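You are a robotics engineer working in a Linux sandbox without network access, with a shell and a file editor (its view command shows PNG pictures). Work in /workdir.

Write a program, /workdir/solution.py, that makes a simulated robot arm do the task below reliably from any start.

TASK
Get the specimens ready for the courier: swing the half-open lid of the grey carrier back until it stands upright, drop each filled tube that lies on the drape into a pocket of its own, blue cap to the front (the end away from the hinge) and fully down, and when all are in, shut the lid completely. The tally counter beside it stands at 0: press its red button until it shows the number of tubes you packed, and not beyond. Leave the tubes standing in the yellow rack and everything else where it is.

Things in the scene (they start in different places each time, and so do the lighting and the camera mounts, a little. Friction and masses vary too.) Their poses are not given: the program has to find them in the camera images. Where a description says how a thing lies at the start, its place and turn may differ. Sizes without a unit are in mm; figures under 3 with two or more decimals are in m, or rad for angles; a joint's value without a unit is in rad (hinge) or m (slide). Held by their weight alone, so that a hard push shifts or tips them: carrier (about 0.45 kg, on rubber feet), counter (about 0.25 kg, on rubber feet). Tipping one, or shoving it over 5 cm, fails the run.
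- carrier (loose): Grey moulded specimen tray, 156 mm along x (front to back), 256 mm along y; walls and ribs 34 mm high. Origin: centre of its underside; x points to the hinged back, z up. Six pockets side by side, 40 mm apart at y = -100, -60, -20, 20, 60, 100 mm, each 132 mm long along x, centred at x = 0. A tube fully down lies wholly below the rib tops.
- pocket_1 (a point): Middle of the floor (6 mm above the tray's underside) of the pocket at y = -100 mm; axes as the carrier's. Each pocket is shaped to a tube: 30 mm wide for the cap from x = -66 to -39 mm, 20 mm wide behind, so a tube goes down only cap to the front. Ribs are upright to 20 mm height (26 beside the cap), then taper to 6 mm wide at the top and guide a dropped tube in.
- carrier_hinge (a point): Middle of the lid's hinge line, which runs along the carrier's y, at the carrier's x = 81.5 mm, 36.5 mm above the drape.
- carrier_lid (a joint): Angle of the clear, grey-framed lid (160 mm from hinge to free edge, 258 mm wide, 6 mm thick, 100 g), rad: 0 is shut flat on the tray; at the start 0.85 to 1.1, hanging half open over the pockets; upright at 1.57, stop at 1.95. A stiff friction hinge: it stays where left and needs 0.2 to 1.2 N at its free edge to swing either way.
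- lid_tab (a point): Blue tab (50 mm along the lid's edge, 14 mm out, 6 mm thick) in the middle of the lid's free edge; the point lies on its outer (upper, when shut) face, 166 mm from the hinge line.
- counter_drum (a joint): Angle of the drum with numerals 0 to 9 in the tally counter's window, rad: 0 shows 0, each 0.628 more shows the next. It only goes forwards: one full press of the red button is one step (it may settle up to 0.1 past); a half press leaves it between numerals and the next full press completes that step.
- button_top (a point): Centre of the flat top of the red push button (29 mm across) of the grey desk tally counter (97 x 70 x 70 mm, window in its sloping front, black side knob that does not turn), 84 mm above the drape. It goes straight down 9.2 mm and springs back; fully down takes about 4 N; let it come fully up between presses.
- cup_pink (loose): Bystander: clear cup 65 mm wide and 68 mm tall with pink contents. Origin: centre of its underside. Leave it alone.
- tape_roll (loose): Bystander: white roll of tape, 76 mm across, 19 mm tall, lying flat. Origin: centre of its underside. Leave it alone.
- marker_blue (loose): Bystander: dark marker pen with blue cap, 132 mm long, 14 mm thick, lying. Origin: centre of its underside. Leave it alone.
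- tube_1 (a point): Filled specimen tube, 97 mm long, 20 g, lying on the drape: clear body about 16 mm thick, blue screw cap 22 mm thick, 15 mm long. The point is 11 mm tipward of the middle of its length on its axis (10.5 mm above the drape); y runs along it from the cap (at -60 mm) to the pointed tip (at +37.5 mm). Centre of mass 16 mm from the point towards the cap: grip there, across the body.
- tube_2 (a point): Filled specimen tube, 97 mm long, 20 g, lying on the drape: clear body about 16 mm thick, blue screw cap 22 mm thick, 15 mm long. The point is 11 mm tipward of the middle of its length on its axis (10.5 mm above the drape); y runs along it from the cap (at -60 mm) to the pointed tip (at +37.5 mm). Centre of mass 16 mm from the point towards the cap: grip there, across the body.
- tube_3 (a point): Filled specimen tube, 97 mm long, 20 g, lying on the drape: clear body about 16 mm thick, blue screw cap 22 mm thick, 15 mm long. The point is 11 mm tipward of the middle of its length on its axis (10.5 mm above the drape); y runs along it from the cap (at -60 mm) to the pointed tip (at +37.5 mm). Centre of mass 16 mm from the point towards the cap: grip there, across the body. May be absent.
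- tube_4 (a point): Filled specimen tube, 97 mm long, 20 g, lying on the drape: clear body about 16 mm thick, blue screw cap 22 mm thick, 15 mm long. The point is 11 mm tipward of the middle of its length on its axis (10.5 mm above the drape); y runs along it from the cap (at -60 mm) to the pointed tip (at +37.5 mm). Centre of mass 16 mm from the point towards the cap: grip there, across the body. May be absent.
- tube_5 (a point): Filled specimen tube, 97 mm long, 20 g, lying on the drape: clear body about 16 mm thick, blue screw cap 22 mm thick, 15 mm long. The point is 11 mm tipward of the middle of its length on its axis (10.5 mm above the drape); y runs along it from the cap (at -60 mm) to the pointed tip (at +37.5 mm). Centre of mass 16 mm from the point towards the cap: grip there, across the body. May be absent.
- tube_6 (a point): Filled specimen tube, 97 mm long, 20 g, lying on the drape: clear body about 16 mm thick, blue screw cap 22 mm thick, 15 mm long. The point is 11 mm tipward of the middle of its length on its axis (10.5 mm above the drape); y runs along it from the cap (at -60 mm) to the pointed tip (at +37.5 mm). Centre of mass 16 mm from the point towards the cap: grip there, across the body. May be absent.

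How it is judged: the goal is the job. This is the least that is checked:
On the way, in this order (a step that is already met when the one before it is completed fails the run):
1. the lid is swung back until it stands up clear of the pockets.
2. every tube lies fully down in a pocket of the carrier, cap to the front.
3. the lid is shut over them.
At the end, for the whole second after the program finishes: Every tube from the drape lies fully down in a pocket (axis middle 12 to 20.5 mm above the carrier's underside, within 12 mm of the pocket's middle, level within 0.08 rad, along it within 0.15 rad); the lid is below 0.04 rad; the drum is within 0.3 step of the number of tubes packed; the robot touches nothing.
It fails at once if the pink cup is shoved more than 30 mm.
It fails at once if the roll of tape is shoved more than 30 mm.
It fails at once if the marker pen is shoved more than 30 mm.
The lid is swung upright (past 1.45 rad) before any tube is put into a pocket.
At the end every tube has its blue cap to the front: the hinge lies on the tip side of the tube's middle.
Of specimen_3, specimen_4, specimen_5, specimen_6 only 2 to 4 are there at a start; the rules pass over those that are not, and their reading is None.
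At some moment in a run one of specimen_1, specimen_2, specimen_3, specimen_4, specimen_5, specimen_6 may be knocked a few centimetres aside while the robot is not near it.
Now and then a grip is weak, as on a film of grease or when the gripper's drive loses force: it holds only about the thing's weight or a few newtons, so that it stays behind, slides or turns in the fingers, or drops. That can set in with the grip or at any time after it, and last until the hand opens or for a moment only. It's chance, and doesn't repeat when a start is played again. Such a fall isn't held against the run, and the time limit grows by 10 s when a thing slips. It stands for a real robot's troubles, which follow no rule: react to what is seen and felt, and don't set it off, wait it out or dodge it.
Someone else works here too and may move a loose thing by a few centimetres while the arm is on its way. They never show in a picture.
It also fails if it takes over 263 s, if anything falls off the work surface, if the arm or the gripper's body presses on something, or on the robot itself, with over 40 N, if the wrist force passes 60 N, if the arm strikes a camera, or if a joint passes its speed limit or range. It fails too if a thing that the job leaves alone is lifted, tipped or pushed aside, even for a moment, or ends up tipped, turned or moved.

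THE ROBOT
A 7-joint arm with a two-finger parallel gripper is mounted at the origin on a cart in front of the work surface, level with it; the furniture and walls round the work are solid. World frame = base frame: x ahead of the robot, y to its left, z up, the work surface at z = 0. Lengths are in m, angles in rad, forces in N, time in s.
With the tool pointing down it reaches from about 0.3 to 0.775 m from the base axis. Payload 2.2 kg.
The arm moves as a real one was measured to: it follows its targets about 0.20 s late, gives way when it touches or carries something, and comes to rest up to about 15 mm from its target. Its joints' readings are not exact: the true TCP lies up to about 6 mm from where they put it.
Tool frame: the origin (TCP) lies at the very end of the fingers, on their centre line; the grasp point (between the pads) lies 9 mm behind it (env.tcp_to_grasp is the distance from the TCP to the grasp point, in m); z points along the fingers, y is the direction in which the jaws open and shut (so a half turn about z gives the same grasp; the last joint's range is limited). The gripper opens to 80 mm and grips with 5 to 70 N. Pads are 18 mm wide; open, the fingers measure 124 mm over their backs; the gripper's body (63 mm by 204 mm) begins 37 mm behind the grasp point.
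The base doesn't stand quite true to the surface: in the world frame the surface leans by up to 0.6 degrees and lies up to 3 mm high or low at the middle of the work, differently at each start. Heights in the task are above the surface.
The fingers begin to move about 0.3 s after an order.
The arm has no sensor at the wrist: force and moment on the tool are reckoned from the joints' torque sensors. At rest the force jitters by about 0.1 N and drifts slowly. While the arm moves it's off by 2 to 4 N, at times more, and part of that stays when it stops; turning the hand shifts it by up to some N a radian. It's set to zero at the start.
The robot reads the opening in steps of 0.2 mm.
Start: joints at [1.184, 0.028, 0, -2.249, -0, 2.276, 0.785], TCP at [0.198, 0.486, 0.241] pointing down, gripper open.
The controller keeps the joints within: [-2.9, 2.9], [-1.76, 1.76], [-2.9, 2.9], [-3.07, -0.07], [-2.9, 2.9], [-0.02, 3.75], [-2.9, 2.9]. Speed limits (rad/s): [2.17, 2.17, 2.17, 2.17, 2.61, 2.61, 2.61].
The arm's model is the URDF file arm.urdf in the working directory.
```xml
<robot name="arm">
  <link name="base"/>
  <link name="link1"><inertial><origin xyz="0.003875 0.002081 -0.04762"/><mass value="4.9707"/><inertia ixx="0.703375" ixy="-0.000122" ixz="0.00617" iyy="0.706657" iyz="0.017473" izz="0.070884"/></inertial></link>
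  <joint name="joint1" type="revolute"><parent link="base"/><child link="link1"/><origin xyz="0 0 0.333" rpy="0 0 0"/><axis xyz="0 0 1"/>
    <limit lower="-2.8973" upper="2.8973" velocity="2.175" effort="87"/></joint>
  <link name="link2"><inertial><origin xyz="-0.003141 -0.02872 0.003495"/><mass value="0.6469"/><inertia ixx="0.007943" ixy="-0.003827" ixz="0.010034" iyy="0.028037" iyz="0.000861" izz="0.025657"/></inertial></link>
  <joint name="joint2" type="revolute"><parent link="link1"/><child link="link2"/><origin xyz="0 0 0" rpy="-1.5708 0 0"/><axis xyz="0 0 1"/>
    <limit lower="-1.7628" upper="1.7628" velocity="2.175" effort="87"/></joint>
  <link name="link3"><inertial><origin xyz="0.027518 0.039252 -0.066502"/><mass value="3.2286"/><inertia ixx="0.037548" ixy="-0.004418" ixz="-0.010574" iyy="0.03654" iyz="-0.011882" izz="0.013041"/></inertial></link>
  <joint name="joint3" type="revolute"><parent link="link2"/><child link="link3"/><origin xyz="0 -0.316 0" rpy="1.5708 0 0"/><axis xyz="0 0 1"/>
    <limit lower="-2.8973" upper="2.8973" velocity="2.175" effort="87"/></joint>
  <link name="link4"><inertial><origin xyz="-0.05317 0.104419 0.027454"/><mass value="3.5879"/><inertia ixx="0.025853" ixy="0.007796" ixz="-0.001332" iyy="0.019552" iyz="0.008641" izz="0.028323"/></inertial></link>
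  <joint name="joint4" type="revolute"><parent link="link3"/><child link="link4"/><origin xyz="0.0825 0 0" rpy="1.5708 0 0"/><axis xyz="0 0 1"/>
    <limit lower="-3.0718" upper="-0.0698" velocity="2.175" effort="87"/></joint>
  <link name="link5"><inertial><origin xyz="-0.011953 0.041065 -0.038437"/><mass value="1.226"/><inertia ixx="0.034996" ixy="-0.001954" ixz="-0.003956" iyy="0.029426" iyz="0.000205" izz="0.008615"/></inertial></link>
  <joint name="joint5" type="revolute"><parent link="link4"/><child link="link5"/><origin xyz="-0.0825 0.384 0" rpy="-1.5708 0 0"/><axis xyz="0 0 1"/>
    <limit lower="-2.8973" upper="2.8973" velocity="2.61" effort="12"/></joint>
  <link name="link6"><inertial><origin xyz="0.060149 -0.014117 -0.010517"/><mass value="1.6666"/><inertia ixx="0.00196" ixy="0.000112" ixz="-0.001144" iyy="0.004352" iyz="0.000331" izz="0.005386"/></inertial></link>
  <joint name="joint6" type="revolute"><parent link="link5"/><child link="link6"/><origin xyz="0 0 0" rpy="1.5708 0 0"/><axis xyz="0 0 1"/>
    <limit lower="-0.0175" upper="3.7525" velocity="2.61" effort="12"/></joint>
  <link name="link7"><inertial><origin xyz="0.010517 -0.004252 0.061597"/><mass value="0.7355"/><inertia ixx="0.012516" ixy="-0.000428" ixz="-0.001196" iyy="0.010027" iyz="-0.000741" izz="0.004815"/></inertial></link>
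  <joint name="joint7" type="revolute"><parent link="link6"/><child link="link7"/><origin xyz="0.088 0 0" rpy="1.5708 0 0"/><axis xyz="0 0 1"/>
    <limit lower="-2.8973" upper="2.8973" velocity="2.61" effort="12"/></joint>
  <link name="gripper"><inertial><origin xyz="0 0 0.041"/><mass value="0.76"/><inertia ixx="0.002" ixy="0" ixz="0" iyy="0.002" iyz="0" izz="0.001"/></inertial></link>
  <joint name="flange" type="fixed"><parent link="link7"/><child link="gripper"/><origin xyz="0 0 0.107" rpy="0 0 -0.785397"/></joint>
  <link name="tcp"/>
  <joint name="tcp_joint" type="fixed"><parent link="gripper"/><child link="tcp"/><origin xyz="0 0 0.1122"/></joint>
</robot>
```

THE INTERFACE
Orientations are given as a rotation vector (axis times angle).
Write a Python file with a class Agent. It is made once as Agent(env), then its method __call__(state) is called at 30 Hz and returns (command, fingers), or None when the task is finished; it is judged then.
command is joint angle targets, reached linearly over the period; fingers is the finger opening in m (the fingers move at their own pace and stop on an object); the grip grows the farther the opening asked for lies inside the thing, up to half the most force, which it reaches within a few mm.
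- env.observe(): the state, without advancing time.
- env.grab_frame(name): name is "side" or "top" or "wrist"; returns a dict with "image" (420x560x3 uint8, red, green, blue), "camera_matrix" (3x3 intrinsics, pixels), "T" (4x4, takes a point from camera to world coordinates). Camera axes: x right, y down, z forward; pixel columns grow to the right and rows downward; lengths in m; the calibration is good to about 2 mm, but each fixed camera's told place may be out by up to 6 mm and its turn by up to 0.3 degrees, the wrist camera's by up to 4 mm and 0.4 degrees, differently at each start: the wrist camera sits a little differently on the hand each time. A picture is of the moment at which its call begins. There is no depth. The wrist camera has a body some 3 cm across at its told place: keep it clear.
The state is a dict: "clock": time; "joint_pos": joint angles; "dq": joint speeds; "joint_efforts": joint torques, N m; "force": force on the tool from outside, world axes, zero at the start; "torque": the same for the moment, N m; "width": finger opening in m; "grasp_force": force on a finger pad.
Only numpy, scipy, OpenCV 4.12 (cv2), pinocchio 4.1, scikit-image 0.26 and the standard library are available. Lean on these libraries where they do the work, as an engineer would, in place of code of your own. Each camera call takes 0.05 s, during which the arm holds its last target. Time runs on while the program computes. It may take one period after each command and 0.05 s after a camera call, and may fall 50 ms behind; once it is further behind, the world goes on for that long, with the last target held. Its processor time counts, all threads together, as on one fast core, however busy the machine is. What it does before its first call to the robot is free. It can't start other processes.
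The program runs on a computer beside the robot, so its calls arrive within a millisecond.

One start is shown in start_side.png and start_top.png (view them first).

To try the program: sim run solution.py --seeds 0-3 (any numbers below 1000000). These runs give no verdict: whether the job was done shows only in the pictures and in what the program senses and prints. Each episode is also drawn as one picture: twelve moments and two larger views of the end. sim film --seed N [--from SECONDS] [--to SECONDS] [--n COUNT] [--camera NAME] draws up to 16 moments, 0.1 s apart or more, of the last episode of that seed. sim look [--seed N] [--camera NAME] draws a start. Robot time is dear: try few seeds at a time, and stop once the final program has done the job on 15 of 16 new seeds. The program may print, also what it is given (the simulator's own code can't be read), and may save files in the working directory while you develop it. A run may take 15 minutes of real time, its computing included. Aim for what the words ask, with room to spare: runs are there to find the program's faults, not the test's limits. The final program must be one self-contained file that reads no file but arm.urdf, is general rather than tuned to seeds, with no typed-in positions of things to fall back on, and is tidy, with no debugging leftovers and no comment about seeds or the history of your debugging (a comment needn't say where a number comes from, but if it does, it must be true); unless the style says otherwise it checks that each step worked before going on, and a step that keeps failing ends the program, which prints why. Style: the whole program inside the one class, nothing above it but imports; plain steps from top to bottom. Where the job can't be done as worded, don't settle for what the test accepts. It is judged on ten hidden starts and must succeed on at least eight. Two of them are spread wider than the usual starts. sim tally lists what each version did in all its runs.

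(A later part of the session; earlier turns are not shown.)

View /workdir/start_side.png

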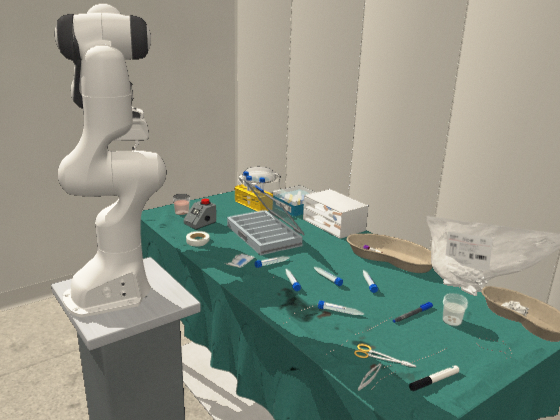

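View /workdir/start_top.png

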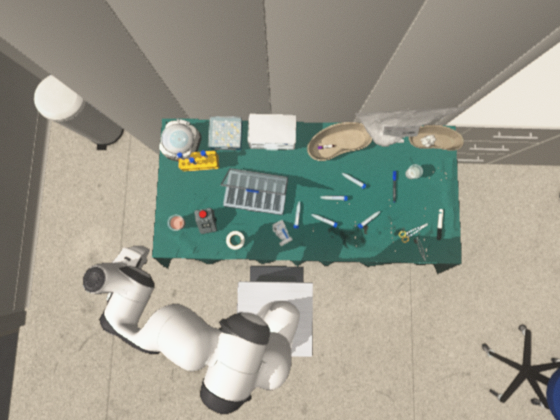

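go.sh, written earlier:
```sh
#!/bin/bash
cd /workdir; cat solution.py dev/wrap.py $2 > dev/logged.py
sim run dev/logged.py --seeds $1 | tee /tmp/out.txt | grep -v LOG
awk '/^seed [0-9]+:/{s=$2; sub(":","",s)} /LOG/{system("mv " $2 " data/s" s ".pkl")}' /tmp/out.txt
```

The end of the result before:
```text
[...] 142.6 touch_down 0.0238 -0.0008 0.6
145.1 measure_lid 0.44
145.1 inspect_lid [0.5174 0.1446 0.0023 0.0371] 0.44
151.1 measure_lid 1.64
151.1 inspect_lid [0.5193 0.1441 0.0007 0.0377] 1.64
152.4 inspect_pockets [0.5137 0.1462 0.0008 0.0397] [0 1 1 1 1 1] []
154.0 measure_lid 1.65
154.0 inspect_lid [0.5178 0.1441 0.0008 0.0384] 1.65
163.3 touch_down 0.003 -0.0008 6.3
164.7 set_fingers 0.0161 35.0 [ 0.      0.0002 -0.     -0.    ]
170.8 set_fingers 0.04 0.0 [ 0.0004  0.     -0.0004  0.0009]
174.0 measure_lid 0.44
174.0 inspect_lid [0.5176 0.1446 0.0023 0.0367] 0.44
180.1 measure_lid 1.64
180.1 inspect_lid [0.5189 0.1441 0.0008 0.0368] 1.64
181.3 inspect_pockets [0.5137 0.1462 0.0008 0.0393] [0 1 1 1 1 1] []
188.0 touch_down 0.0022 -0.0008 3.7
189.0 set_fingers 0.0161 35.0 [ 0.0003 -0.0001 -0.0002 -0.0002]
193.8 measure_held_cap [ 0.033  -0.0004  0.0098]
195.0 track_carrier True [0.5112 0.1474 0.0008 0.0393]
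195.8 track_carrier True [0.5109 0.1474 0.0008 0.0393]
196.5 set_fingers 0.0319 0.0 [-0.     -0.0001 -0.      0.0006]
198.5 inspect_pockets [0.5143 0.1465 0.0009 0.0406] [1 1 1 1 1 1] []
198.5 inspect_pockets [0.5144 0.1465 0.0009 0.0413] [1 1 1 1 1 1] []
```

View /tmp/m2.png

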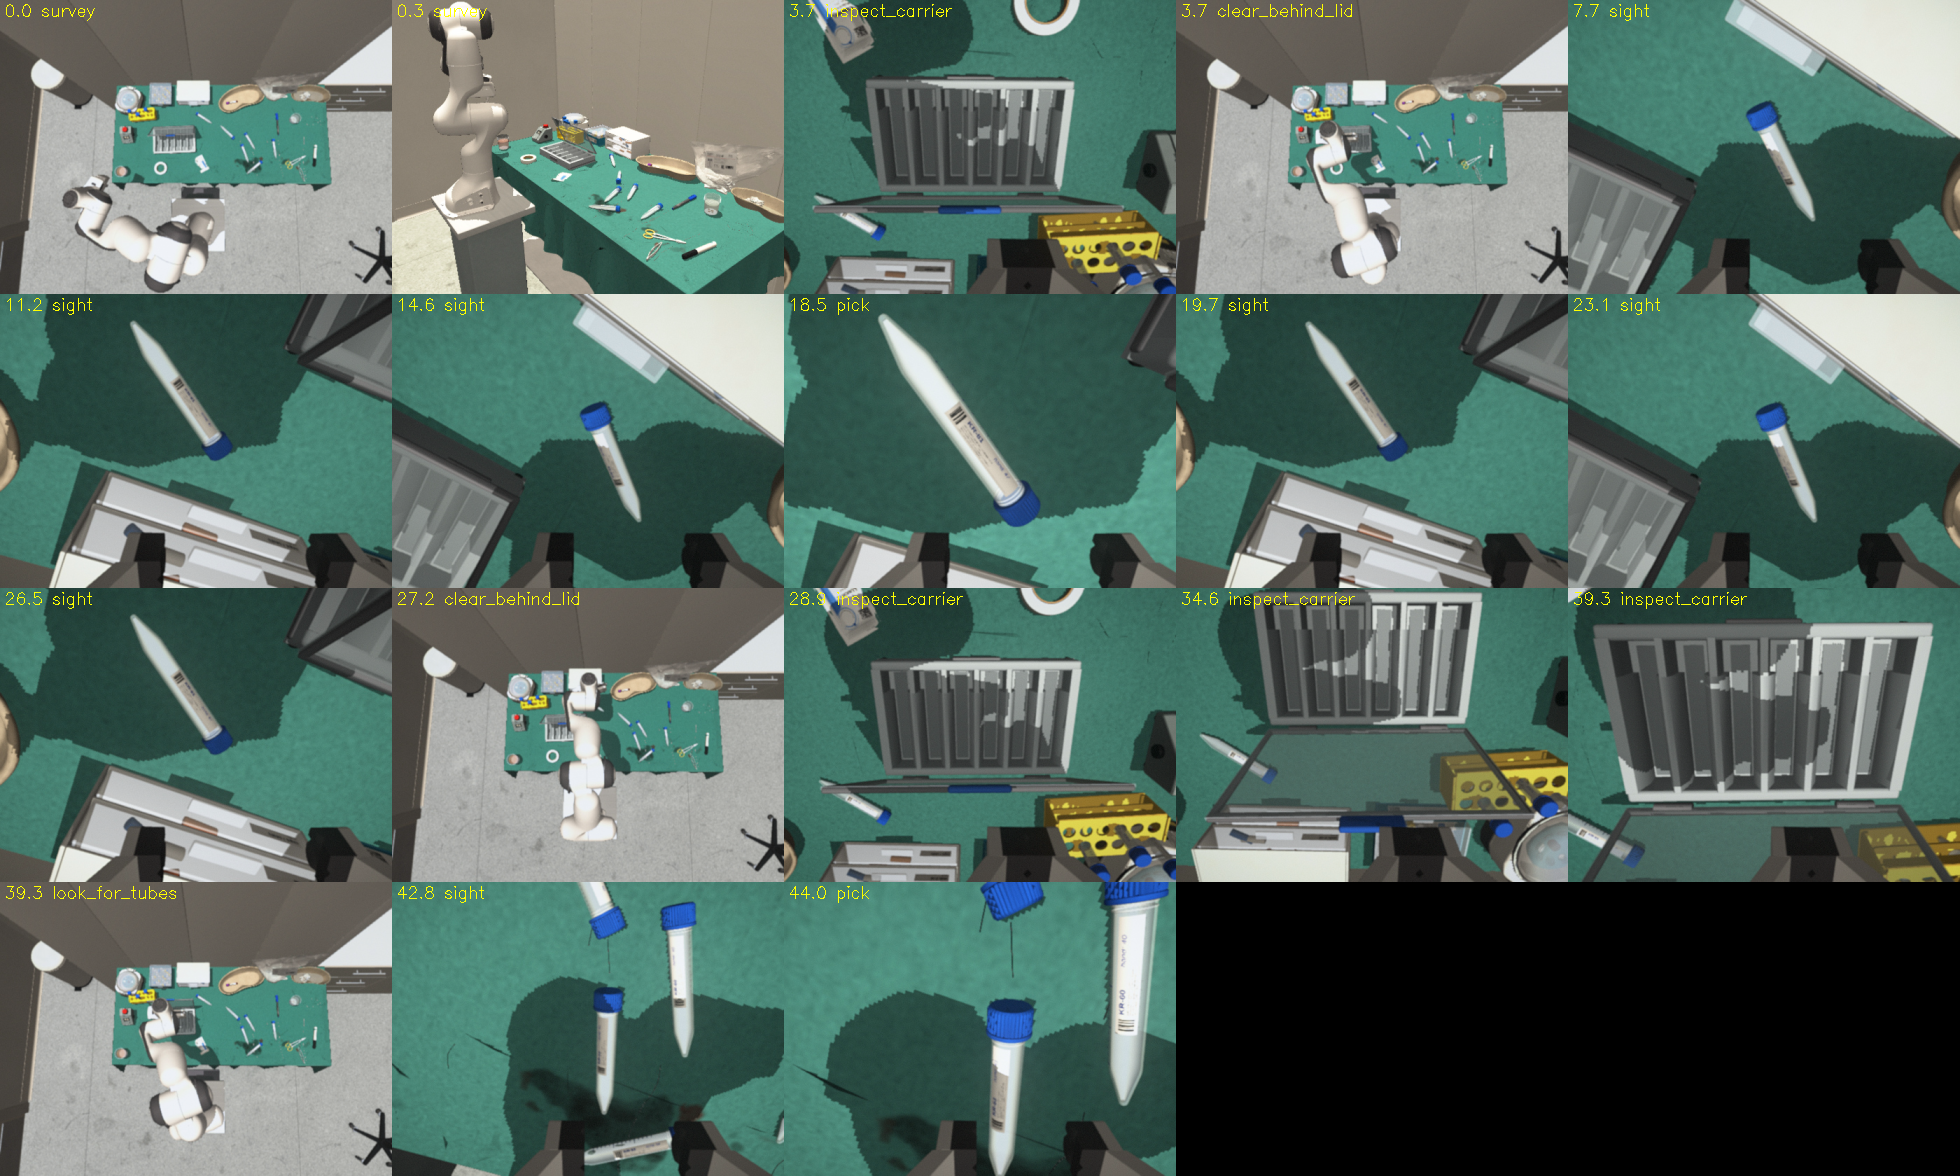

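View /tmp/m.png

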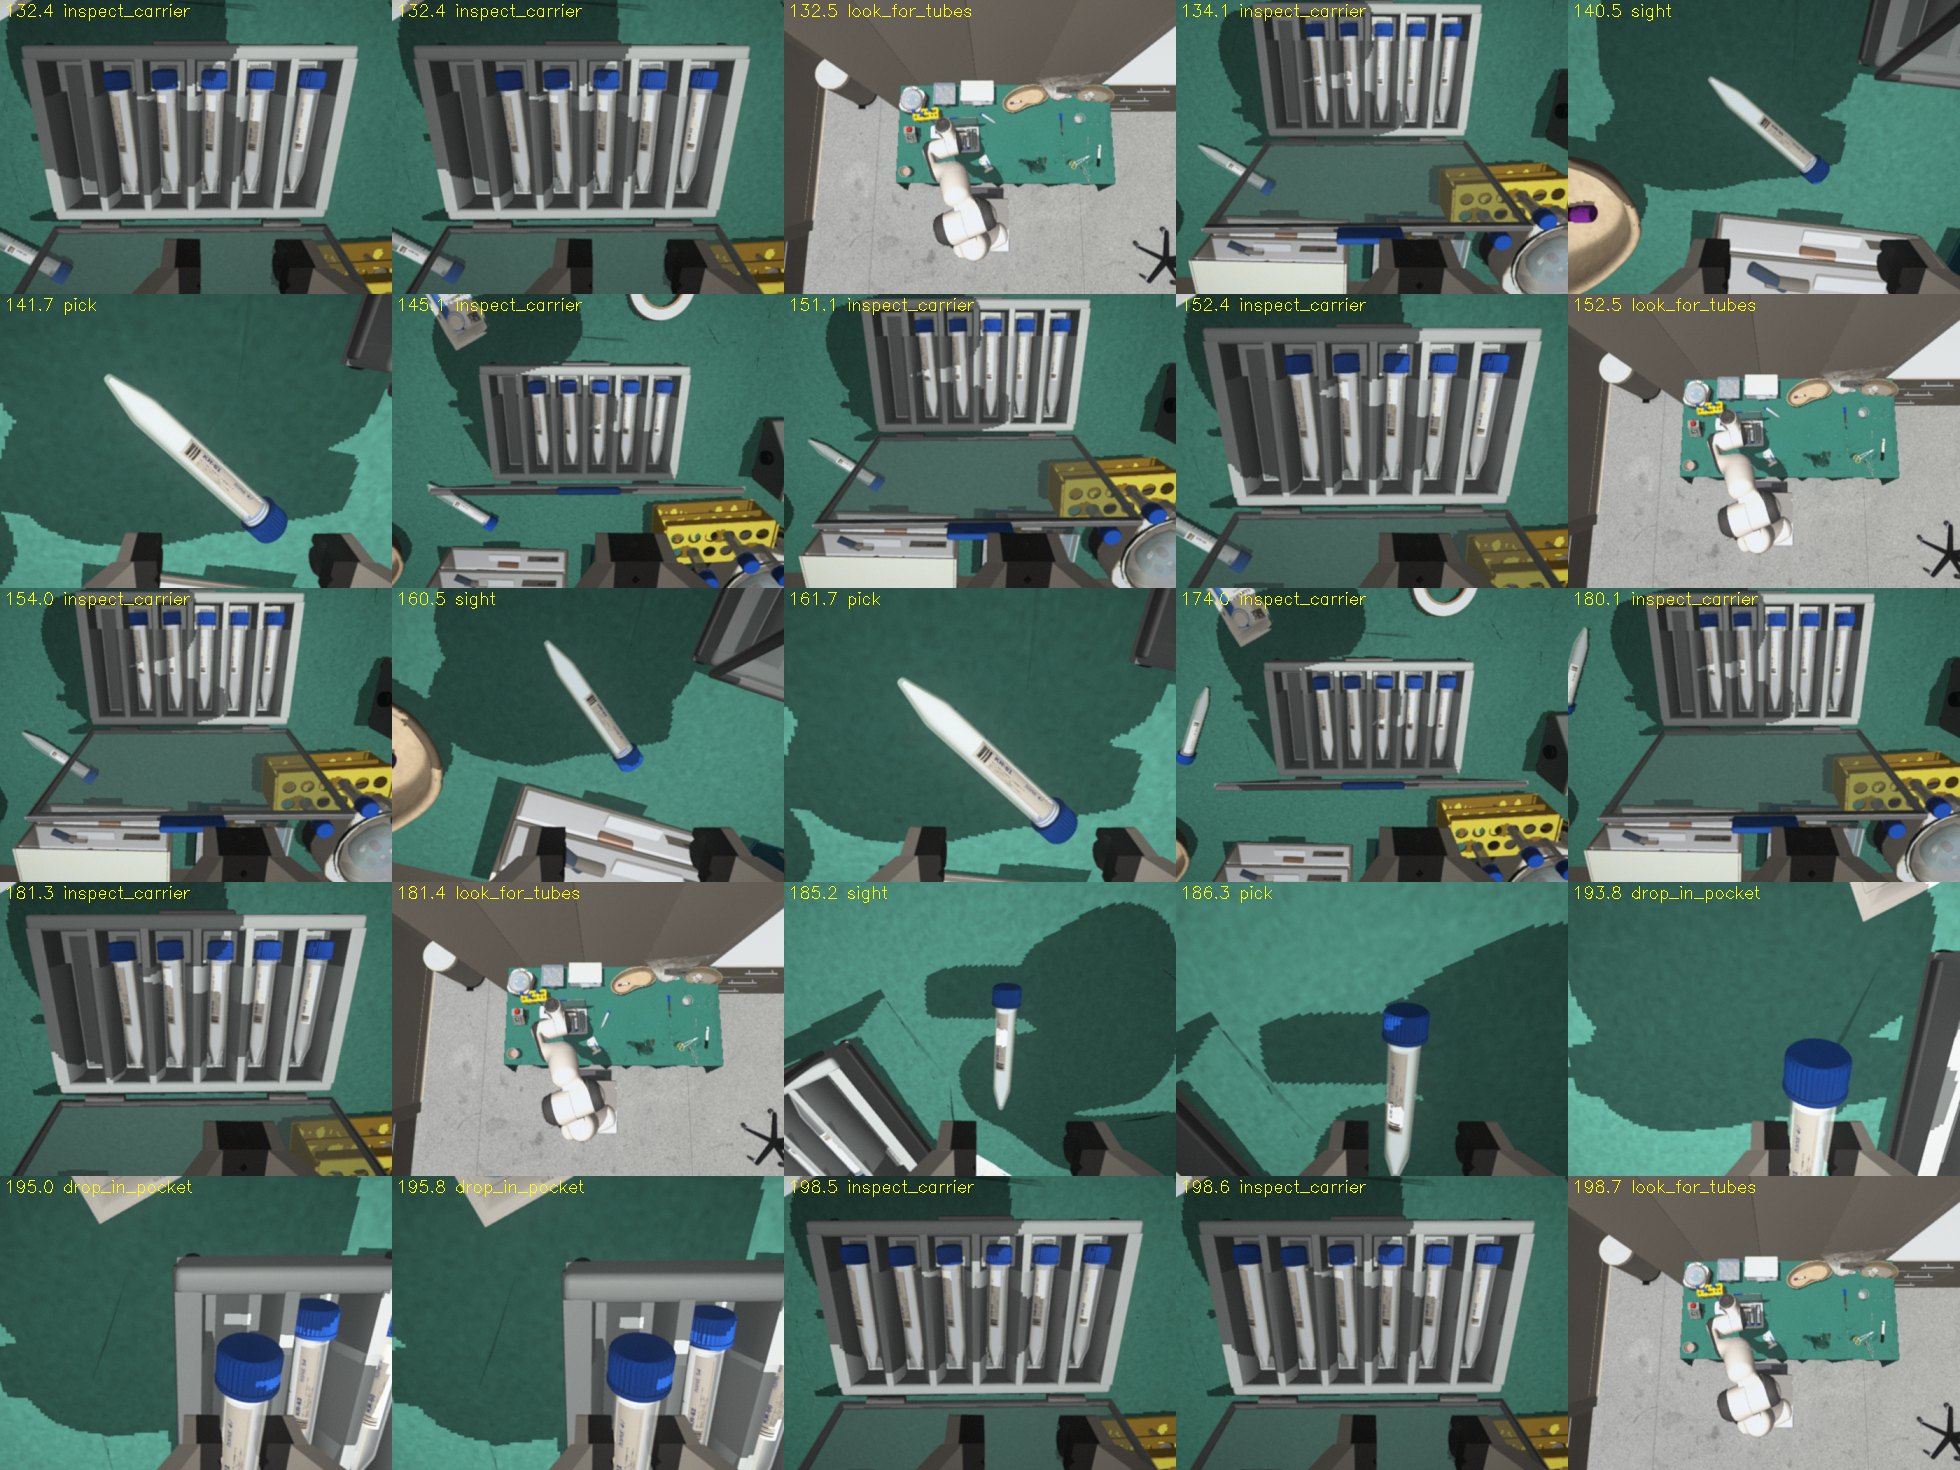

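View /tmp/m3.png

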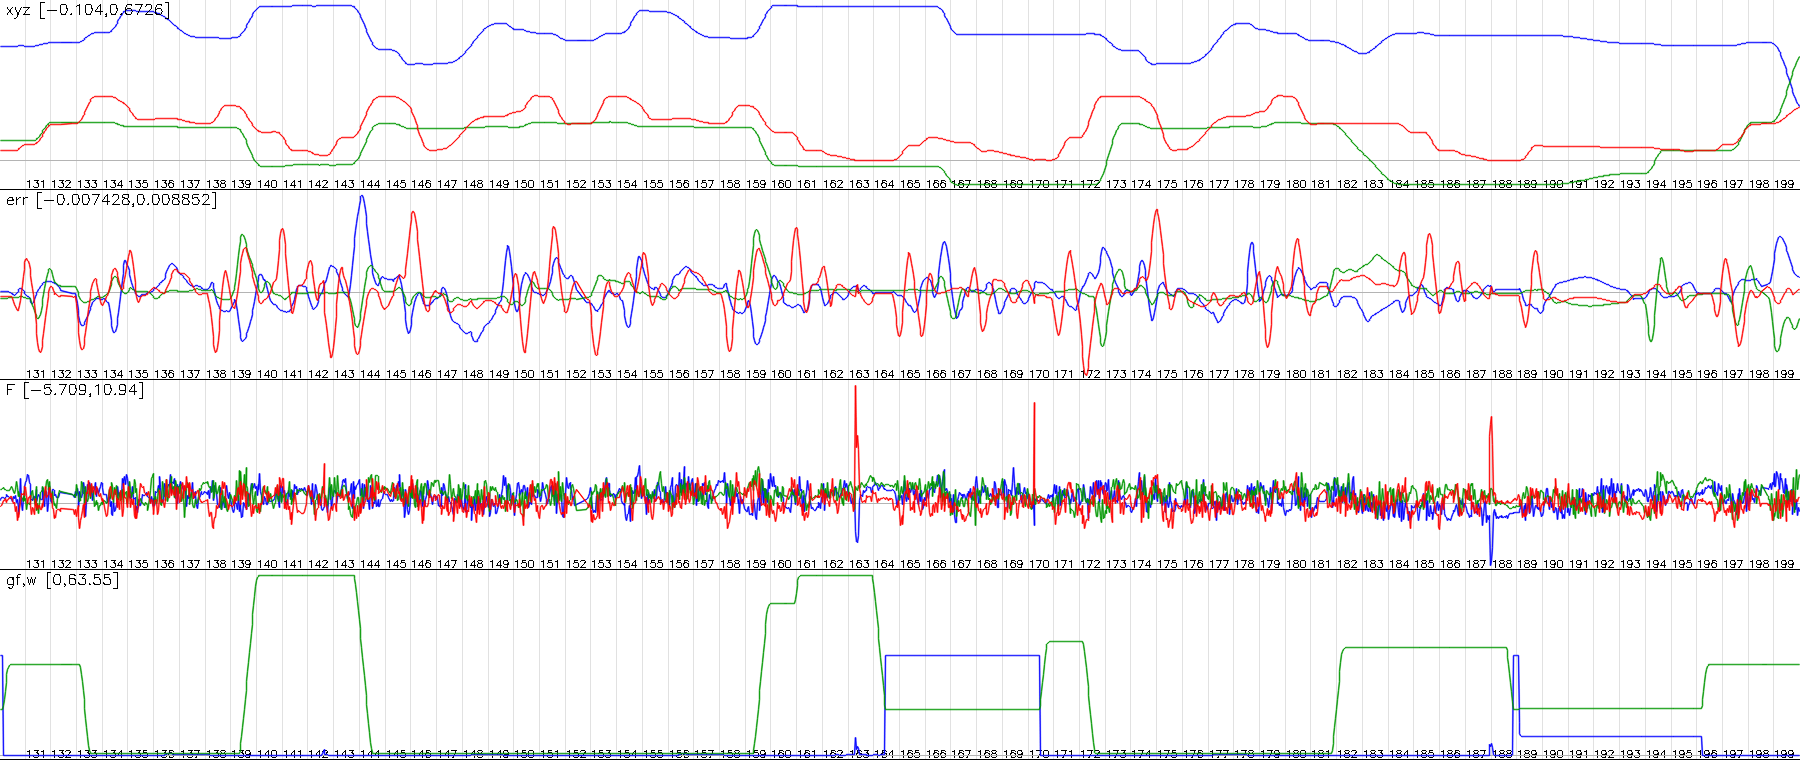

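```bash
cd /workdir; python3 - <<'E'
exec(open('dev/ed.py').read())
rep('''        for tube in self.find_loose_tubes(self.look("top")):
            if self.shut_in''','''        yield from self.inspect_lid()
        for tube in self.find_loose_tubes(self.look("top")):
            if self.shut_in''')
rep('''            tube, clutter = yield from self.sight(tube, clutter)
            _, grip, self.opening, squeeze = self.plan_grip(tube, clutter)
''','''            tube, clutter, grip, squeeze = yield from self.sight(tube, clutter)
''')
method('sight','''
    def sight(self, tube, clutter):
        """Hovers over a tube, turned to grip it. Returns the tube, clutter, grip and squeeze as seen from there."""
        rest = self.support_height(tube)
        already_there = self.distance(self.pose, tube) < 0.08
        _, grip, self.opening, _ = self.plan_grip(tube, clutter, turn_cost=2 * already_there)
        for _ in range(3):
            hover = self.at_height(grip, rest + 0.125)
            while self.overlap(hover, self.opening, self.obstacles()) > 0.003:
                hover[2] += 0.02
            yield from self.travel(hover)
            view = self.look("wrist")
            if rest < 0.01:
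                seen = self.nearest(self.find_loose_tubes(view), tube, 0.08)
            else:
                seen = self.nearest(self.sort_carried_tubes(view)[1], tube, 0.06)
            if seen is None:
                self.misses.append(tube)
                raise RuntimeError("the tube is not where it was seen")
            tube, clutter = seen, self.find_clutter(view, seen, 0.17)
            _, grip, self.opening, squeeze = self.plan_grip(tube, clutter, turn_cost=2)
            if self.distance(grip, hover) < 0.025 and abs(grip[3] - hover[3]) < 0.5:
                break
        return tube, clutter, grip, squeeze
''')
rep('def plan_grip(self, tube, clutter, lid_angle=None):','def plan_grip(self, tube, clutter, lid_angle=None, turn_cost=0):')
rep('''(cost, pose, opening, how much it lacks of the room it should have).''','''(cost, pose, opening, squeeze), where squeeze is what the hand lacks of its room.''')
rep('''            thickness = 0.022 if slide < -0.03 else 0.016
            opening = min(thickness / np.cos(skew) + 0.018 * abs(np.tan(skew)) + 2 * play, 0.08)
''','''            x, y, _ = np.abs(self.to_local([-self.CAP_TO_GRIP - slide, 0, 0, skew], outline)).T
            opening = min(2 * (y[x < 0.012].max() + play), 0.08)
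''')
rep('''        skews = (0,''','''        outline = [[x, side * (self.CAP_RADIUS if x > -0.008 else 0.008), 0]
                   for x in np.arange(self.CAP_LENGTH / 2, -0.09, -0.001) for side in (-1, 1)]
        skews = (0,''')
rep('''            cost += 600 * depth + 5 * (skew != 0 and swept.any())
''','''            cost += 600 * depth + 5 * (skew != 0 and swept.any()) + turn_cost * max(abs(grip[3] - self.pose[3]) - 1, 0)
''')
rep('''        tabs = [[self.lid_point(angle, radius, y) for radius in (0.163, 0.167, 0.171)
                 for y in (-0.02, -0.01, 0, 0.01, 0.02)] for angle in angles]
        blue = np.nan_to_num(self.sample(view, "blue", self.to_world(self.carrier, tabs)))
        score = ndimage.gaussian_filter1d(np.clip(blue, 0, 0.3).mean(axis=1), 3)
        return angles[score.argmax()] if score.max() > 0.06 else None''','''        tabs = [[[self.lid_point(angle, radius, y) for radius in (0.163, 0.167, 0.171)]
                 for y in np.linspace(-0.017, 0.017, 7)] for angle in angles]
        blue = np.nan_to_num(self.sample(view, "blue", self.to_world(self.carrier, tabs)))
        score = ndimage.gaussian_filter1d(np.clip(blue, 0, 0.3).mean(axis=2).min(axis=1), 3)
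        return angles[score.argmax()] if score.max() > 0.1 else None''')
rep('that puts the tab where','that puts the whole width of the tab where')
rep('def inspect_carrier(self, x, height):','def inspect_carrier(self, x, y, height):')
rep('self.over_carrier(-0.06, 0.019, 0.32) if lost else self.over_carrier(x, 0.019, height)','self.over_carrier(-0.06, 0.02, 0.34) if lost else self.over_carrier(x, y, height)')
rep('self.inspect_carrier(0.0, 0.17)','self.inspect_carrier(0.0, 0.02, 0.17)')
rep('self.inspect_carrier(0.0, 0.16)','self.inspect_carrier(0.0, 0.02, 0.16)')
rep('self.inspect_carrier(x, 0.28)','self.inspect_carrier(x, 0.04, 0.30)')
rep('[0] - 0.055, -0.04)','[0] - 0.07, -0.04)')
rep('''        empty = self.POCKETS_Y[~self.filled]
''','''        self.measure_held_cap(self.look("wrist"))
        empty = self.POCKETS_Y[~self.filled]
''')
save()
E
cat > dev/inj.py <<'E'

Logged=Agent
class Agent(Logged):
    def __init__(s,env): s.faults=list(FAULTS); super().__init__(env)
    def set_fingers(s,o):
        if o==0.032 and s.faults:
            f=s.faults.pop(0); s.report(f'INJECT {f}'); p=s.to_local(s.carrier,s.pose[:3])
            g=s.over_carrier(p[0]+f[0],p[1]+f[1] if len(f)<5 else f[1],f[2]); g[3]+=f[3]
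            yield from s.move(g)
        yield from super().set_fingers(o)
E
(echo "FAULTS=[(.014,0,.044,0),(-.016,0,.05,0),(0,-.02,.046,-.6)]"; cat dev/inj.py) > dev/injA.py
(echo "FAULTS=[(0,-.02,.05,0),(0,-.16,.05,0,1),(0,-.01,.05,-.3)]"; cat dev/inj.py) > dev/injB.py
dev/go.sh 8 dev/injA.py; dev/go.sh 15 dev/injB.py
```

```text
seed 8: ran (129.46 s, 0.33 s of it while the program computed)
  peaks (forces smoothed over 0.04 s; joint_speed as a share of its limit): {'wrist_N': 12.35, 'joint_speed': 0.7}; upsets: ['specimen_6 knocked at 15.1 s', 'specimen_1 was moved 16 mm at 16.3 s']
  printed:
    26 s, INJECT (0.014, 0, 0.044, 0).
    29 s, pack next tube: the tube does not lie fully down in a pocket.
    50 s, INJECT (-0.016, 0, 0.05, 0).
    71 s, INJECT (0, -0.02, 0.046, -0.6).
    74 s, pack next tube: the tube does not lie fully down in a pocket.
    118 s, shut lid: the lid stopped 19 mm from shut.
    123 s, shut lid: the lid stopped 19 mm from shut.
    128 s, shut lid: the lid stopped 19 mm from shut.
    Giving up: 'shut lid' failed 3 times, lastly because the lid stopped 19 mm from shut.
seed 8 drawn, picture: /workdir/pics/film_12_8.png
1 run
seed 15: ran (144.42 s, 1.07 s of it while the program computed)
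  peaks (forces smoothed over 0.04 s; joint_speed as a share of its limit): {'wrist_N': 9.57, 'joint_speed': 0.7}; upsets: ['specimen_3 knocked at 43.1 s']
  printed:
    34 s, pack next tube: the tube could not be lined up with its pocket.
    65 s, pack next tube: the tube could not be lined up with its pocket.
    97 s, pack next tube: the tube could not be lined up with its pocket.
    121 s, INJECT (0, -0.02, 0.05, 0).
    125 s, pack next tube: the tube does not lie fully down in a pocket.
    135 s, INJECT (0, -0.16, 0.05, 0, 1).
    139 s, pack next tube: the tube does not lie fully down in a pocket.
    143 s, pack next tube: the tube is not where it was seen.
    Giving up: 'pack next tube' failed 6 times, lastly because the tube is not where it was seen.
seed 15 drawn, picture: /workdir/pics/film_13_15.png
1 run
```

```bash
cd /workdir; python3 dev/show.py 8 25 130 | grep -v "track\|held"; python3 dev/show.py 15 18 36;python3 dev/show.py 15 118 150; cat > dev/pickf.py <<'E'
from off import *
it=[]
for arg in sys.argv[1:]:
    s,ts=arg.split(':'); F=load(s)[0]
    for t in ts.split(','):
        f=min([f for f in F if (f['cam']=='wrist')!=t.endswith('t')],key=lambda f:abs(f['st']['clock']-float(t.rstrip('t')))); it.append((f"{s} {f['st']['clock']:.1f} {f['by']}",f['image']))
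sheet(it,'/tmp/m.png',3)
E
python3 dev/pickf.py 8:29,40,54,74,86,108 15:26,125,129,139,139t,143
```

View /tmp/m.png

```text
27.5 set_fingers 0.0319 0.0 [-0.0001  0.0001 -0.0002  0.0002]
29.5 inspect_pockets [0.5614 0.0963 0.0014 0.0874] [0 0 0 0 0 0] [array([0.5163, 0.1915, 0.0464, 3.1241])]
29.5 inspect_pockets [0.5614 0.0963 0.0014 0.0867] [0 0 0 0 0 0] [array([0.5163, 0.1914, 0.0464, 3.1241])]
30.2 set_fingers 0.0017 0.0 [ 0.0001 -0.     -0.0008  0.0005]
36.6 inspect_pockets [0.5611 0.0962 0.0013 0.0892] [0 0 0 0 0 1] []
36.6 inspect_pockets [0.5611 0.0962 0.0013 0.0899] [0 0 0 0 0 1] []
42.6 touch_down 0.001 -0.0004 6.0
43.7 set_fingers 0.0161 34.9 [ 0.0005 -0.0001  0.0002  0.0007]
51.5 set_fingers 0.0319 0.0 [ 0.0001 -0.0002 -0.0003  0.0003]
53.3 inspect_pockets [0.561  0.0962 0.0014 0.0894] [0 0 0 0 1 1] []
53.3 inspect_pockets [0.5611 0.0963 0.0014 0.0896] [0 0 0 0 1 1] []
61.1 touch_down 0.0003 -0.0004 2.8
62.2 set_fingers 0.0161 35.0 [ 0.0003  0.     -0.0002  0.0014]
72.4 set_fingers 0.0319 0.0 [-0.      0.0001  0.      0.002 ]
74.3 inspect_pockets [0.5612 0.0962 0.0014 0.089 ] [0 0 0 0 1 1] [array([0.5113, 0.1154, 0.0464, 2.7053])]
74.3 inspect_pockets [0.5611 0.0962 0.0014 0.0898] [0 0 0 0 1 1] [array([0.5113, 0.1154, 0.0464, 2.7053])]
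78.6 touch_down 0.024 -0.0004 0.8
79.8 set_fingers 0.0164 14.8 [ 0.0003 -0.0003  0.0006 -0.0006]
84.4 set_fingers 0.0319 0.0 [-0.0004  0.0007 -0.0005  0.0007]
86.4 inspect_pockets [0.5611 0.0963 0.0014 0.0889] [1 0 0 0 1 1] []
86.4 inspect_pockets [0.5611 0.0962 0.0014 0.0888] [1 0 0 0 1 1] []
93.7 touch_down 0.0004 -0.0004 11.9
94.7 set_fingers 0.0161 35.0 [ 0.0009  0.0002 -0.     -0.0001]
103.1 set_fingers 0.0319 0.0 [-0.0003 -0.0001 -0.0001 -0.0012]
104.9 inspect_pockets [0.5611 0.0963 0.0014 0.0895] [1 0 0 1 1 1] []
104.9 inspect_pockets [0.5611 0.0963 0.0014 0.0893] [1 0 0 1 1 1] []
109.5 inspect_pockets [0.5611 0.0962 0.0013 0.0886] [1 0 0 1 1 1] []
110.9 measure_lid 1.64
110.9 inspect_lid [0.5643 0.0943 0.0021 0.0844] 1.64
116.7 touch_down 0.0587 -0.0004 3.0
119.0 measure_lid 0.14
119.0 inspect_lid [0.5617 0.0945 0.0242 0.0862] 0.14
121.9 touch_down 0.0588 -0.0004 4.1
124.2 measure_lid 0.14
124.2 inspect_lid [0.5616 0.0945 0.0243 0.0873] 0.14
127.1 touch_down 0.0588 -0.0004 3.9
20.2 touch_down -0.0024 -0.0003 11.2
21.2 set_fingers 0.0161 35.0 [0.0002 0.0003 0.0001 0.0009]
22.1 measure_held_cap [0.0379 0.004  0.0086]
23.4 measure_held_cap [0.0377 0.0038 0.0082]
25.1 track_carrier True [ 0.4586  0.2475  0.0023 -0.1341]
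25.8 track_carrier False [ 0.4586  0.2475  0.0023 -0.1341]
29.4 track_carrier True [ 0.4584  0.2476  0.0025 -0.1349]
30.2 track_carrier False [ 0.4584  0.2476  0.0025 -0.1349]
33.7 track_carrier True [ 0.4587  0.2476  0.0026 -0.1338]
118.5 measure_held_cap [0.032  0.0039 0.0096]
120.2 track_carrier True [ 0.4582  0.2478  0.0026 -0.1343]
121.0 track_carrier True [ 0.4581  0.2475  0.0026 -0.1343]
122.5 set_fingers 0.0319 0.0 [ 0.0003 -0.0002  0.0001  0.0003]
124.7 inspect_pockets [ 0.4624  0.2463  0.0025 -0.1328] [0 0 0 0 0 0] [array([0.4221, 0.3346, 0.0475, 3.0194])]
124.7 inspect_pockets [ 0.4624  0.2463  0.0026 -0.1333] [0 0 0 0 0 0] [array([0.4221, 0.3345, 0.0476, 3.0194])]
128.8 touch_down 0.0344 -0.0003 2.9
130.0 set_fingers 0.0161 34.9 [0.0003 0.0001 0.     0.0002]
130.7 measure_held_cap [0.0447 0.003  0.0083]
132.7 measure_held_cap [0.0446 0.0031 0.0081]
134.1 track_carrier True [ 0.4582  0.246   0.0026 -0.1333]
134.9 track_carrier True [ 0.4582  0.246   0.0026 -0.1333]
136.6 set_fingers 0.0319 0.0 [ 0.0005  0.0004  0.0002 -0.0002]
138.7 inspect_pockets [ 0.4623  0.2463  0.0026 -0.1343] [0 0 0 0 0 0] [array([0.3879, 0.1114, 0.0476, 4.9393])]
138.7 inspect_pockets [ 0.4624  0.2464  0.0026 -0.1345] [0 0 0 0 0 0] [array([0.388 , 0.1113, 0.0476, 4.9393])]
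```

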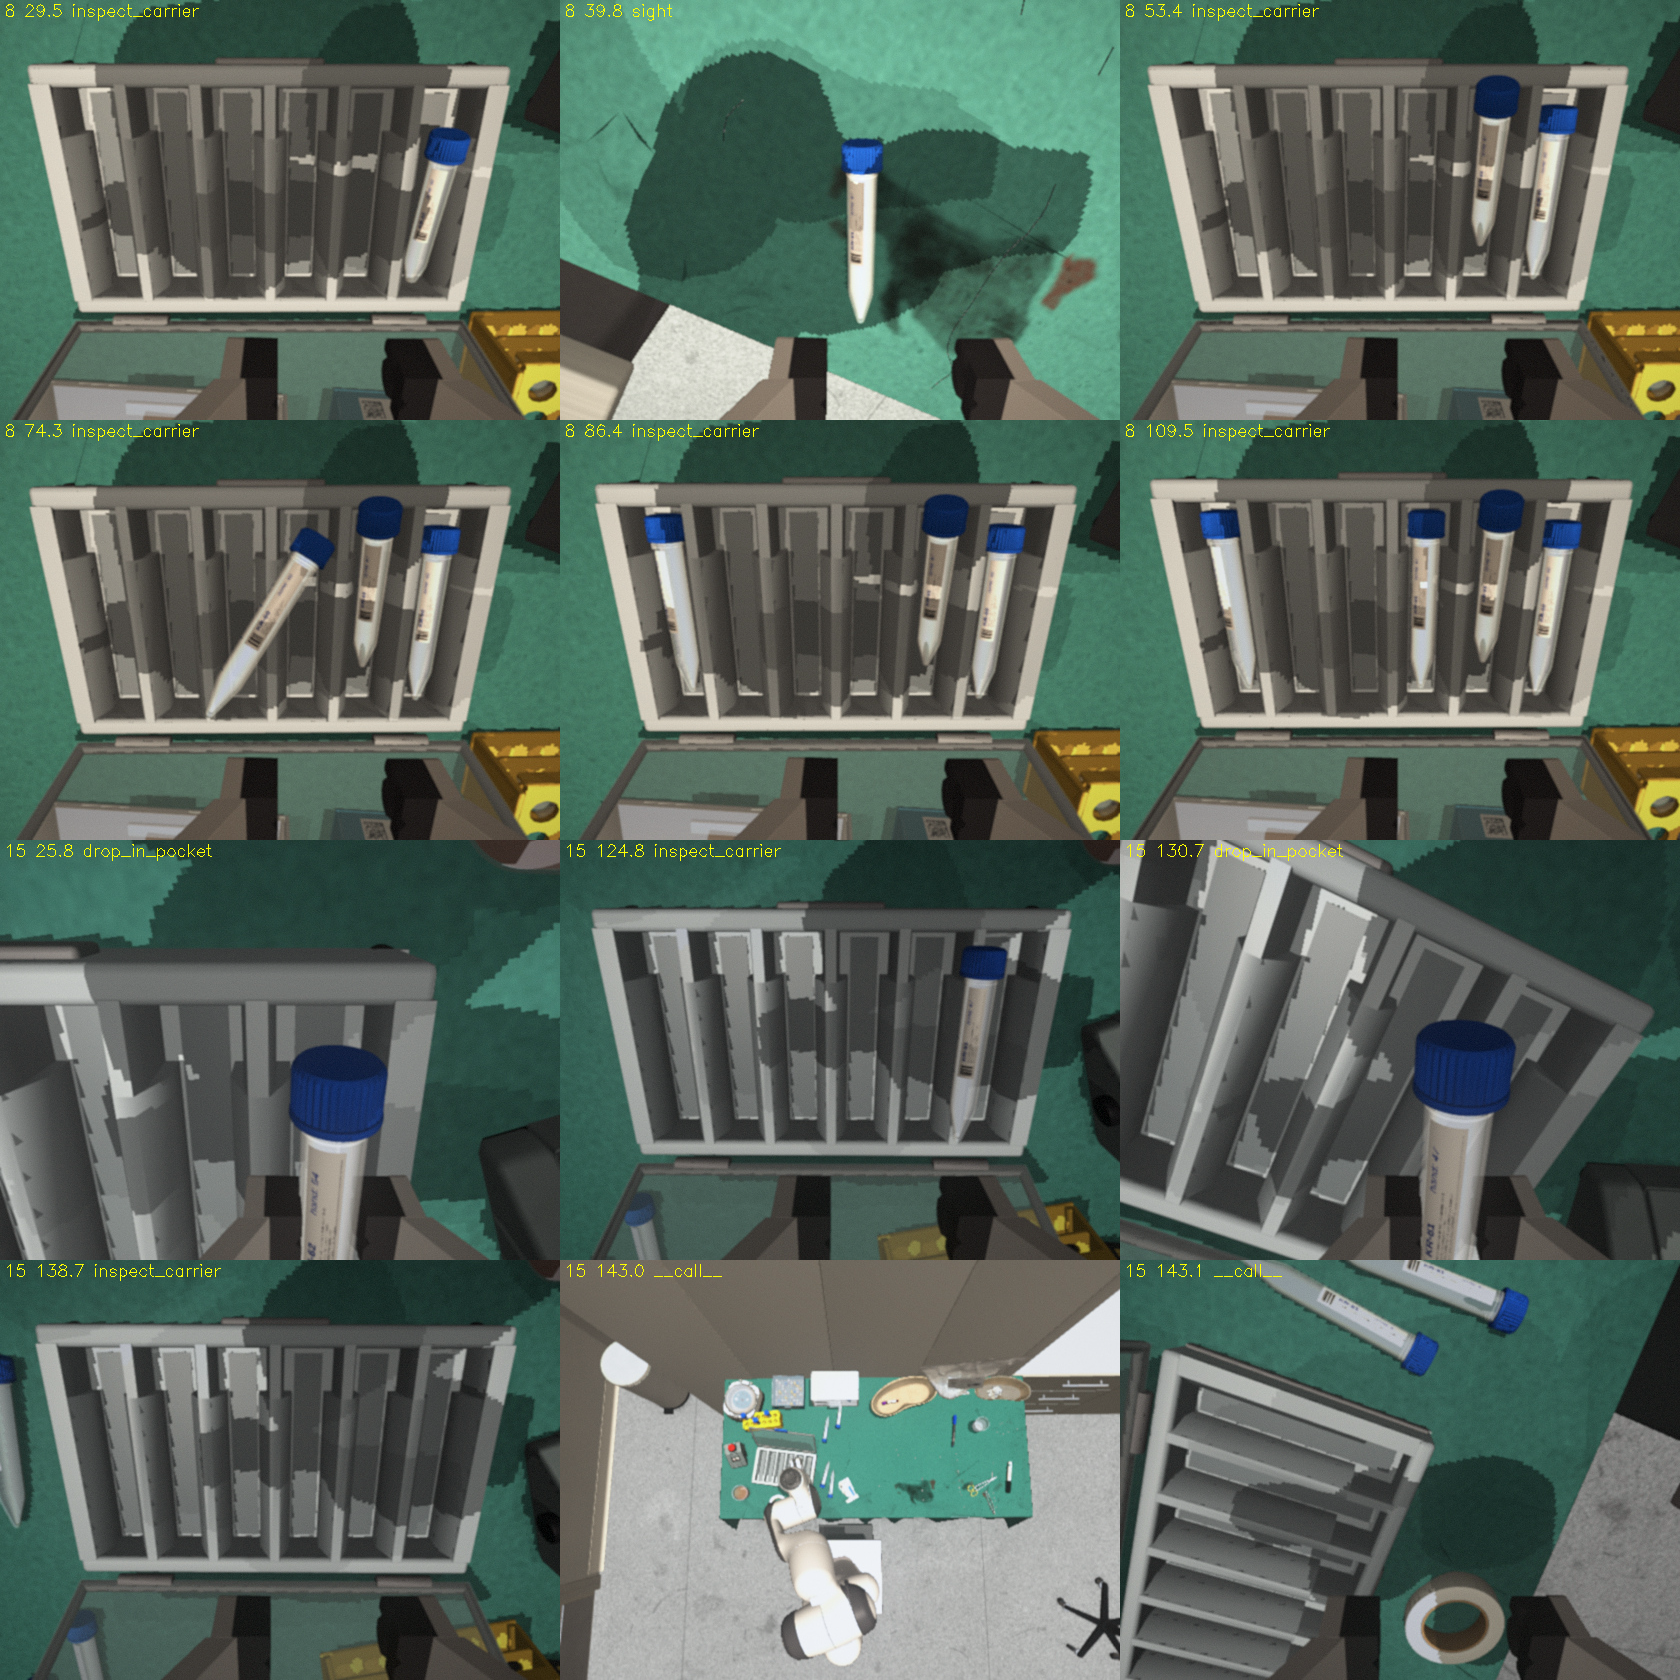

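```bash
cd /workdir; cat > dev/areas.py <<'E'
from off import *
for s in sys.argv[1:]:
    F,L,N=load(s); seen={}
    for f in F:
        if f['by']=='inspect_carrier' and f['T'][2,3]<.28 and f['st']['grasp_force']<1:
            v=replay(f); a.carrier=a.fit_carrier(v,a.carrier,[0,1,2,3])
            for p,m,w,l in a.find_blobs(v,'blue',.14,a.carrier[2]+.017):
                if a.on_carrier(m,0) and l>.011:
                    x,y,_=a.to_local(a.carrier,m)*1e3; seen[(round(x/4),round(y/8+.1))]=f"({x:.1f},{y:.1f}) {w*1e3:.1f}x{l*1e3:.1f} A{cv2.contourArea(cv2.convexHull(np.float32(p[:,:2]*1e3))):.0f}"
    print(s,*seen.values(),sep=' | ')
    R=[]
    for f in F:
        if f['by']=='drop_in_pocket':
            v=replay(f); h=a.to_local(a.carrier,v['hand'][:3])
            if abs(h[1])>.21 or abs(h[0]+.016)>.03: continue
            try: R.append(f"{h[1]*1e3:.0f}:{(a.to_local(a.carrier,a.fit_carrier(v,a.carrier,[0,1])[:3])[:2]*1e3).round(1)}n{len(a.carrier_edges(v,a.carrier)[0])}")
            except RuntimeError: R.append(f"{h[1]*1e3:.0f}:none")
    print('    ',*R)
E
python3 dev/areas.py 8 15 1 11 20 33 38
```

```text
8 | (-32.0,107.7) 22.4x26.3 A522 | (-47.8,100.5) 16.2x22.4 A344 | (-60.9,63.0) 22.7x25.6 A526 | (-44.2,25.5) 16.6x23.9 A377 | (-53.3,-100.5) 15.9x22.4 A339 | (-53.6,20.2) 16.5x21.2 A326
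     -201:[-0.  -2.5]n15 101:[-2.5  2.3]n25 102:[-0.3 -0.6]n24 -200:[-0.  -2.5]n15 61:[-3.  1.]n19 62:[-0.3  0. ]n17 -200:[-0.  -2.7]n15 21:[-3.  0.]n23 22:[-0.2  0. ]n22 6:[-3.7  0. ]n24 6:[-2.5  0. ]n26 -97:[-3.3  0.8]n24 -98:[-0.2  0.5]n23 -200:[-0.  -2.6]n15 21:[-3.  0.]n23 22:[-0.3  0. ]n22
15 | (-48.2,89.6) 19.3x26.9 A484
     -201:[ 0.  -3.3]n15 103:[-3.2  0.7]n25 104:[-0.5 -0. ]n24 103:[-4.5  0.6]n24 103:[-0.4 -0.2]n24 104:[-4.2  0.6]n24 -200:[ 0.  -3.6]n15 103:[-4.1  0.4]n25 104:[-0.3 -0.2]n23 104:[-4.4  0.6]n24 103:[-0.6 -0.3]n23 104:[-4.5  0.5]n24 -201:[ 0.  -3.6]n15 103:[-3.9  0.4]n25 103:[-0.4 -0.2]n24 103:[-4.5  0.5]n24 103:[-0.1  0. ]n24 104:[-4.5  0.6]n25 -200:[ 0.  -3.5]n15 104:[-3.8  0.6]n24 103:[-0.  -0.3]n22 85:[-1.6  0.6]n23 87:[-3.5  0.7]n26 -96:[-3.9 -0.1]n26 -96:[-0.1  0.9]n25
1 | (-52.7,101.2) 16.0x22.7 A343 | (-50.5,58.9) 16.2x21.7 A334 | (-53.4,21.3) 16.0x21.3 A323 | (-52.1,-17.7) 16.1x21.5 A328 | (-53.3,-60.7) 16.0x22.7 A347 | (-53.2,-101.7) 16.5x23.8 A369
     -200:[-0.  -2.1]n15 103:[-2.4  3.4]n24 103:[-0.  -0.1]n23 -201:[-0.  -2.5]n15 61:[-2.4  0. ]n19 63:[-0.5  0. ]n17 -200:[-0.  -2.5]n15 23:[-3.1  0. ]n24 23:[-0.1  0. ]n22 -200:[-0.  -2.5]n15 -18:[-3.  0.]n20 -17:[-0.1  0. ]n19 -200:[-0.  -2.5]n15 -58:[-3.5  2.1]n24 -58:[-0.   0.5]n23 -200:[-0.  -2.4]n15 -97:[-4.   1.5]n24 -97:[-0.2  0.3]n23
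11 | (-52.1,100.7) 16.6x22.3 A345 | (-53.0,61.4) 16.6x23.0 A355 | (-51.6,18.6) 16.7x21.5 A337 | (-52.9,-21.4) 16.0x22.0 A336 | (-51.8,-60.8) 16.8x22.9 A361 | (-51.7,-60.8) 16.1x22.8 A350 | (-52.1,-102.1) 16.2x24.3 A370
     -200:[ 0.  -2.7]n15 99:[-2.   1.6]n25 99:[-0.4 -1.1]n24 -200:[ 0.  -2.9]n16 59:[-2.9  0.3]n19 59:[-0.4 -0. ]n18 -200:[ 0.  -3.1]n15 19:[-3.1 -0. ]n23 19:[-0.3 -0. ]n22 -200:[ 0.  -2.9]n16 -21:[-3.2  2.5]n20 -20:[-0.3 -0. ]n19 -200:[ 0. -3.]n15 -60:[-3.1  1. ]n26 -60:[-0.6  0.5]n25 -200:[ 0. -3.]n15 -200:[ 0.  -2.8]n15 -101:[-3.5  0.4]n24 -100:[-0.   0.4]n23
20 | (-53.7,100.7) 16.5x22.3 A343 | (-53.0,59.5) 16.0x22.5 A341 | (-53.1,18.3) 16.6x21.3 A329 | (-53.5,-18.9) 15.9x21.4 A325
     -201:[-0. -3.]n15 99:[-2.5  1.6]n24 99:[-0.1 -1.7]n23 -201:[-0.  -3.3]n15 59:[-3.1  0. ]n18 59:[-0.1 -0. ]n17 -201:[-0.  -3.4]n15 19:[-3.4  0. ]n22 19:[-0.1 -0. ]n21 -201:[-0.  -3.2]n15 -21:[-3.9  0. ]n19 -21:[-0. -0.]n19
33 | (-53.7,102.4) 16.5x23.8 A371 | (-57.1,60.6) 16.5x23.2 A357 | (-53.2,18.6) 17.3x21.7 A350 | (-54.4,-22.0) 17.1x22.4 A356
     -201:[ 0.  -2.5]n15 99:[-2.5  3. ]n25 99:[-0.2 -0.7]n23 -201:[ 0. -3.]n15 59:[-2.5 -0. ]n18 59:[-0.2 -0. ]n17 60:[ 0.1 -7.8]n21 59:[  0.3 -14.6]n26 60:[ 0.3 -9.6]n24 -201:[ 0.  -2.5]n15 18:[-2.3 -0. ]n22 18:[-0.1 -0. ]n21 -200:[ 0.  -2.9]n15 -22:[-2.3  3.2]n20 -22:[-0.  0.]n18
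38 | (-51.3,102.6) 16.1x23.8 A357 | (-51.0,59.7) 16.1x22.3 A337 | (-51.0,20.4) 16.1x21.5 A328 | (-51.2,-21.4) 16.1x21.5 A322 | (-50.2,-61.9) 16.2x22.7 A341 | (-49.7,-61.8) 15.8x22.5 A334 | (-51.7,-101.2) 16.2x24.3 A366
     -200:[-0.  -1.7]n15 99:[-2.6  2.3]n24 100:[-0.6 -0.8]n23 -200:[-0. -2.]n15 59:[-3.4  0. ]n18 60:[-0.3  0. ]n17 -201:[-0. -2.]n15 19:[-3.2  0. ]n23 20:[-0.4  0. ]n21 -200:[-0.  -1.9]n15 -21:[-3.  0.]n19 -20:[-0.3  0. ]n18 -200:[-0.  -1.9]n15 -61:[-3.1  1.3]n24 -61:[-0.5  0.4]n23 -200:[-0.  -1.6]n15 -101:[-2.5  0.9]n24 -101:[-0.3 -0.1]n23
```

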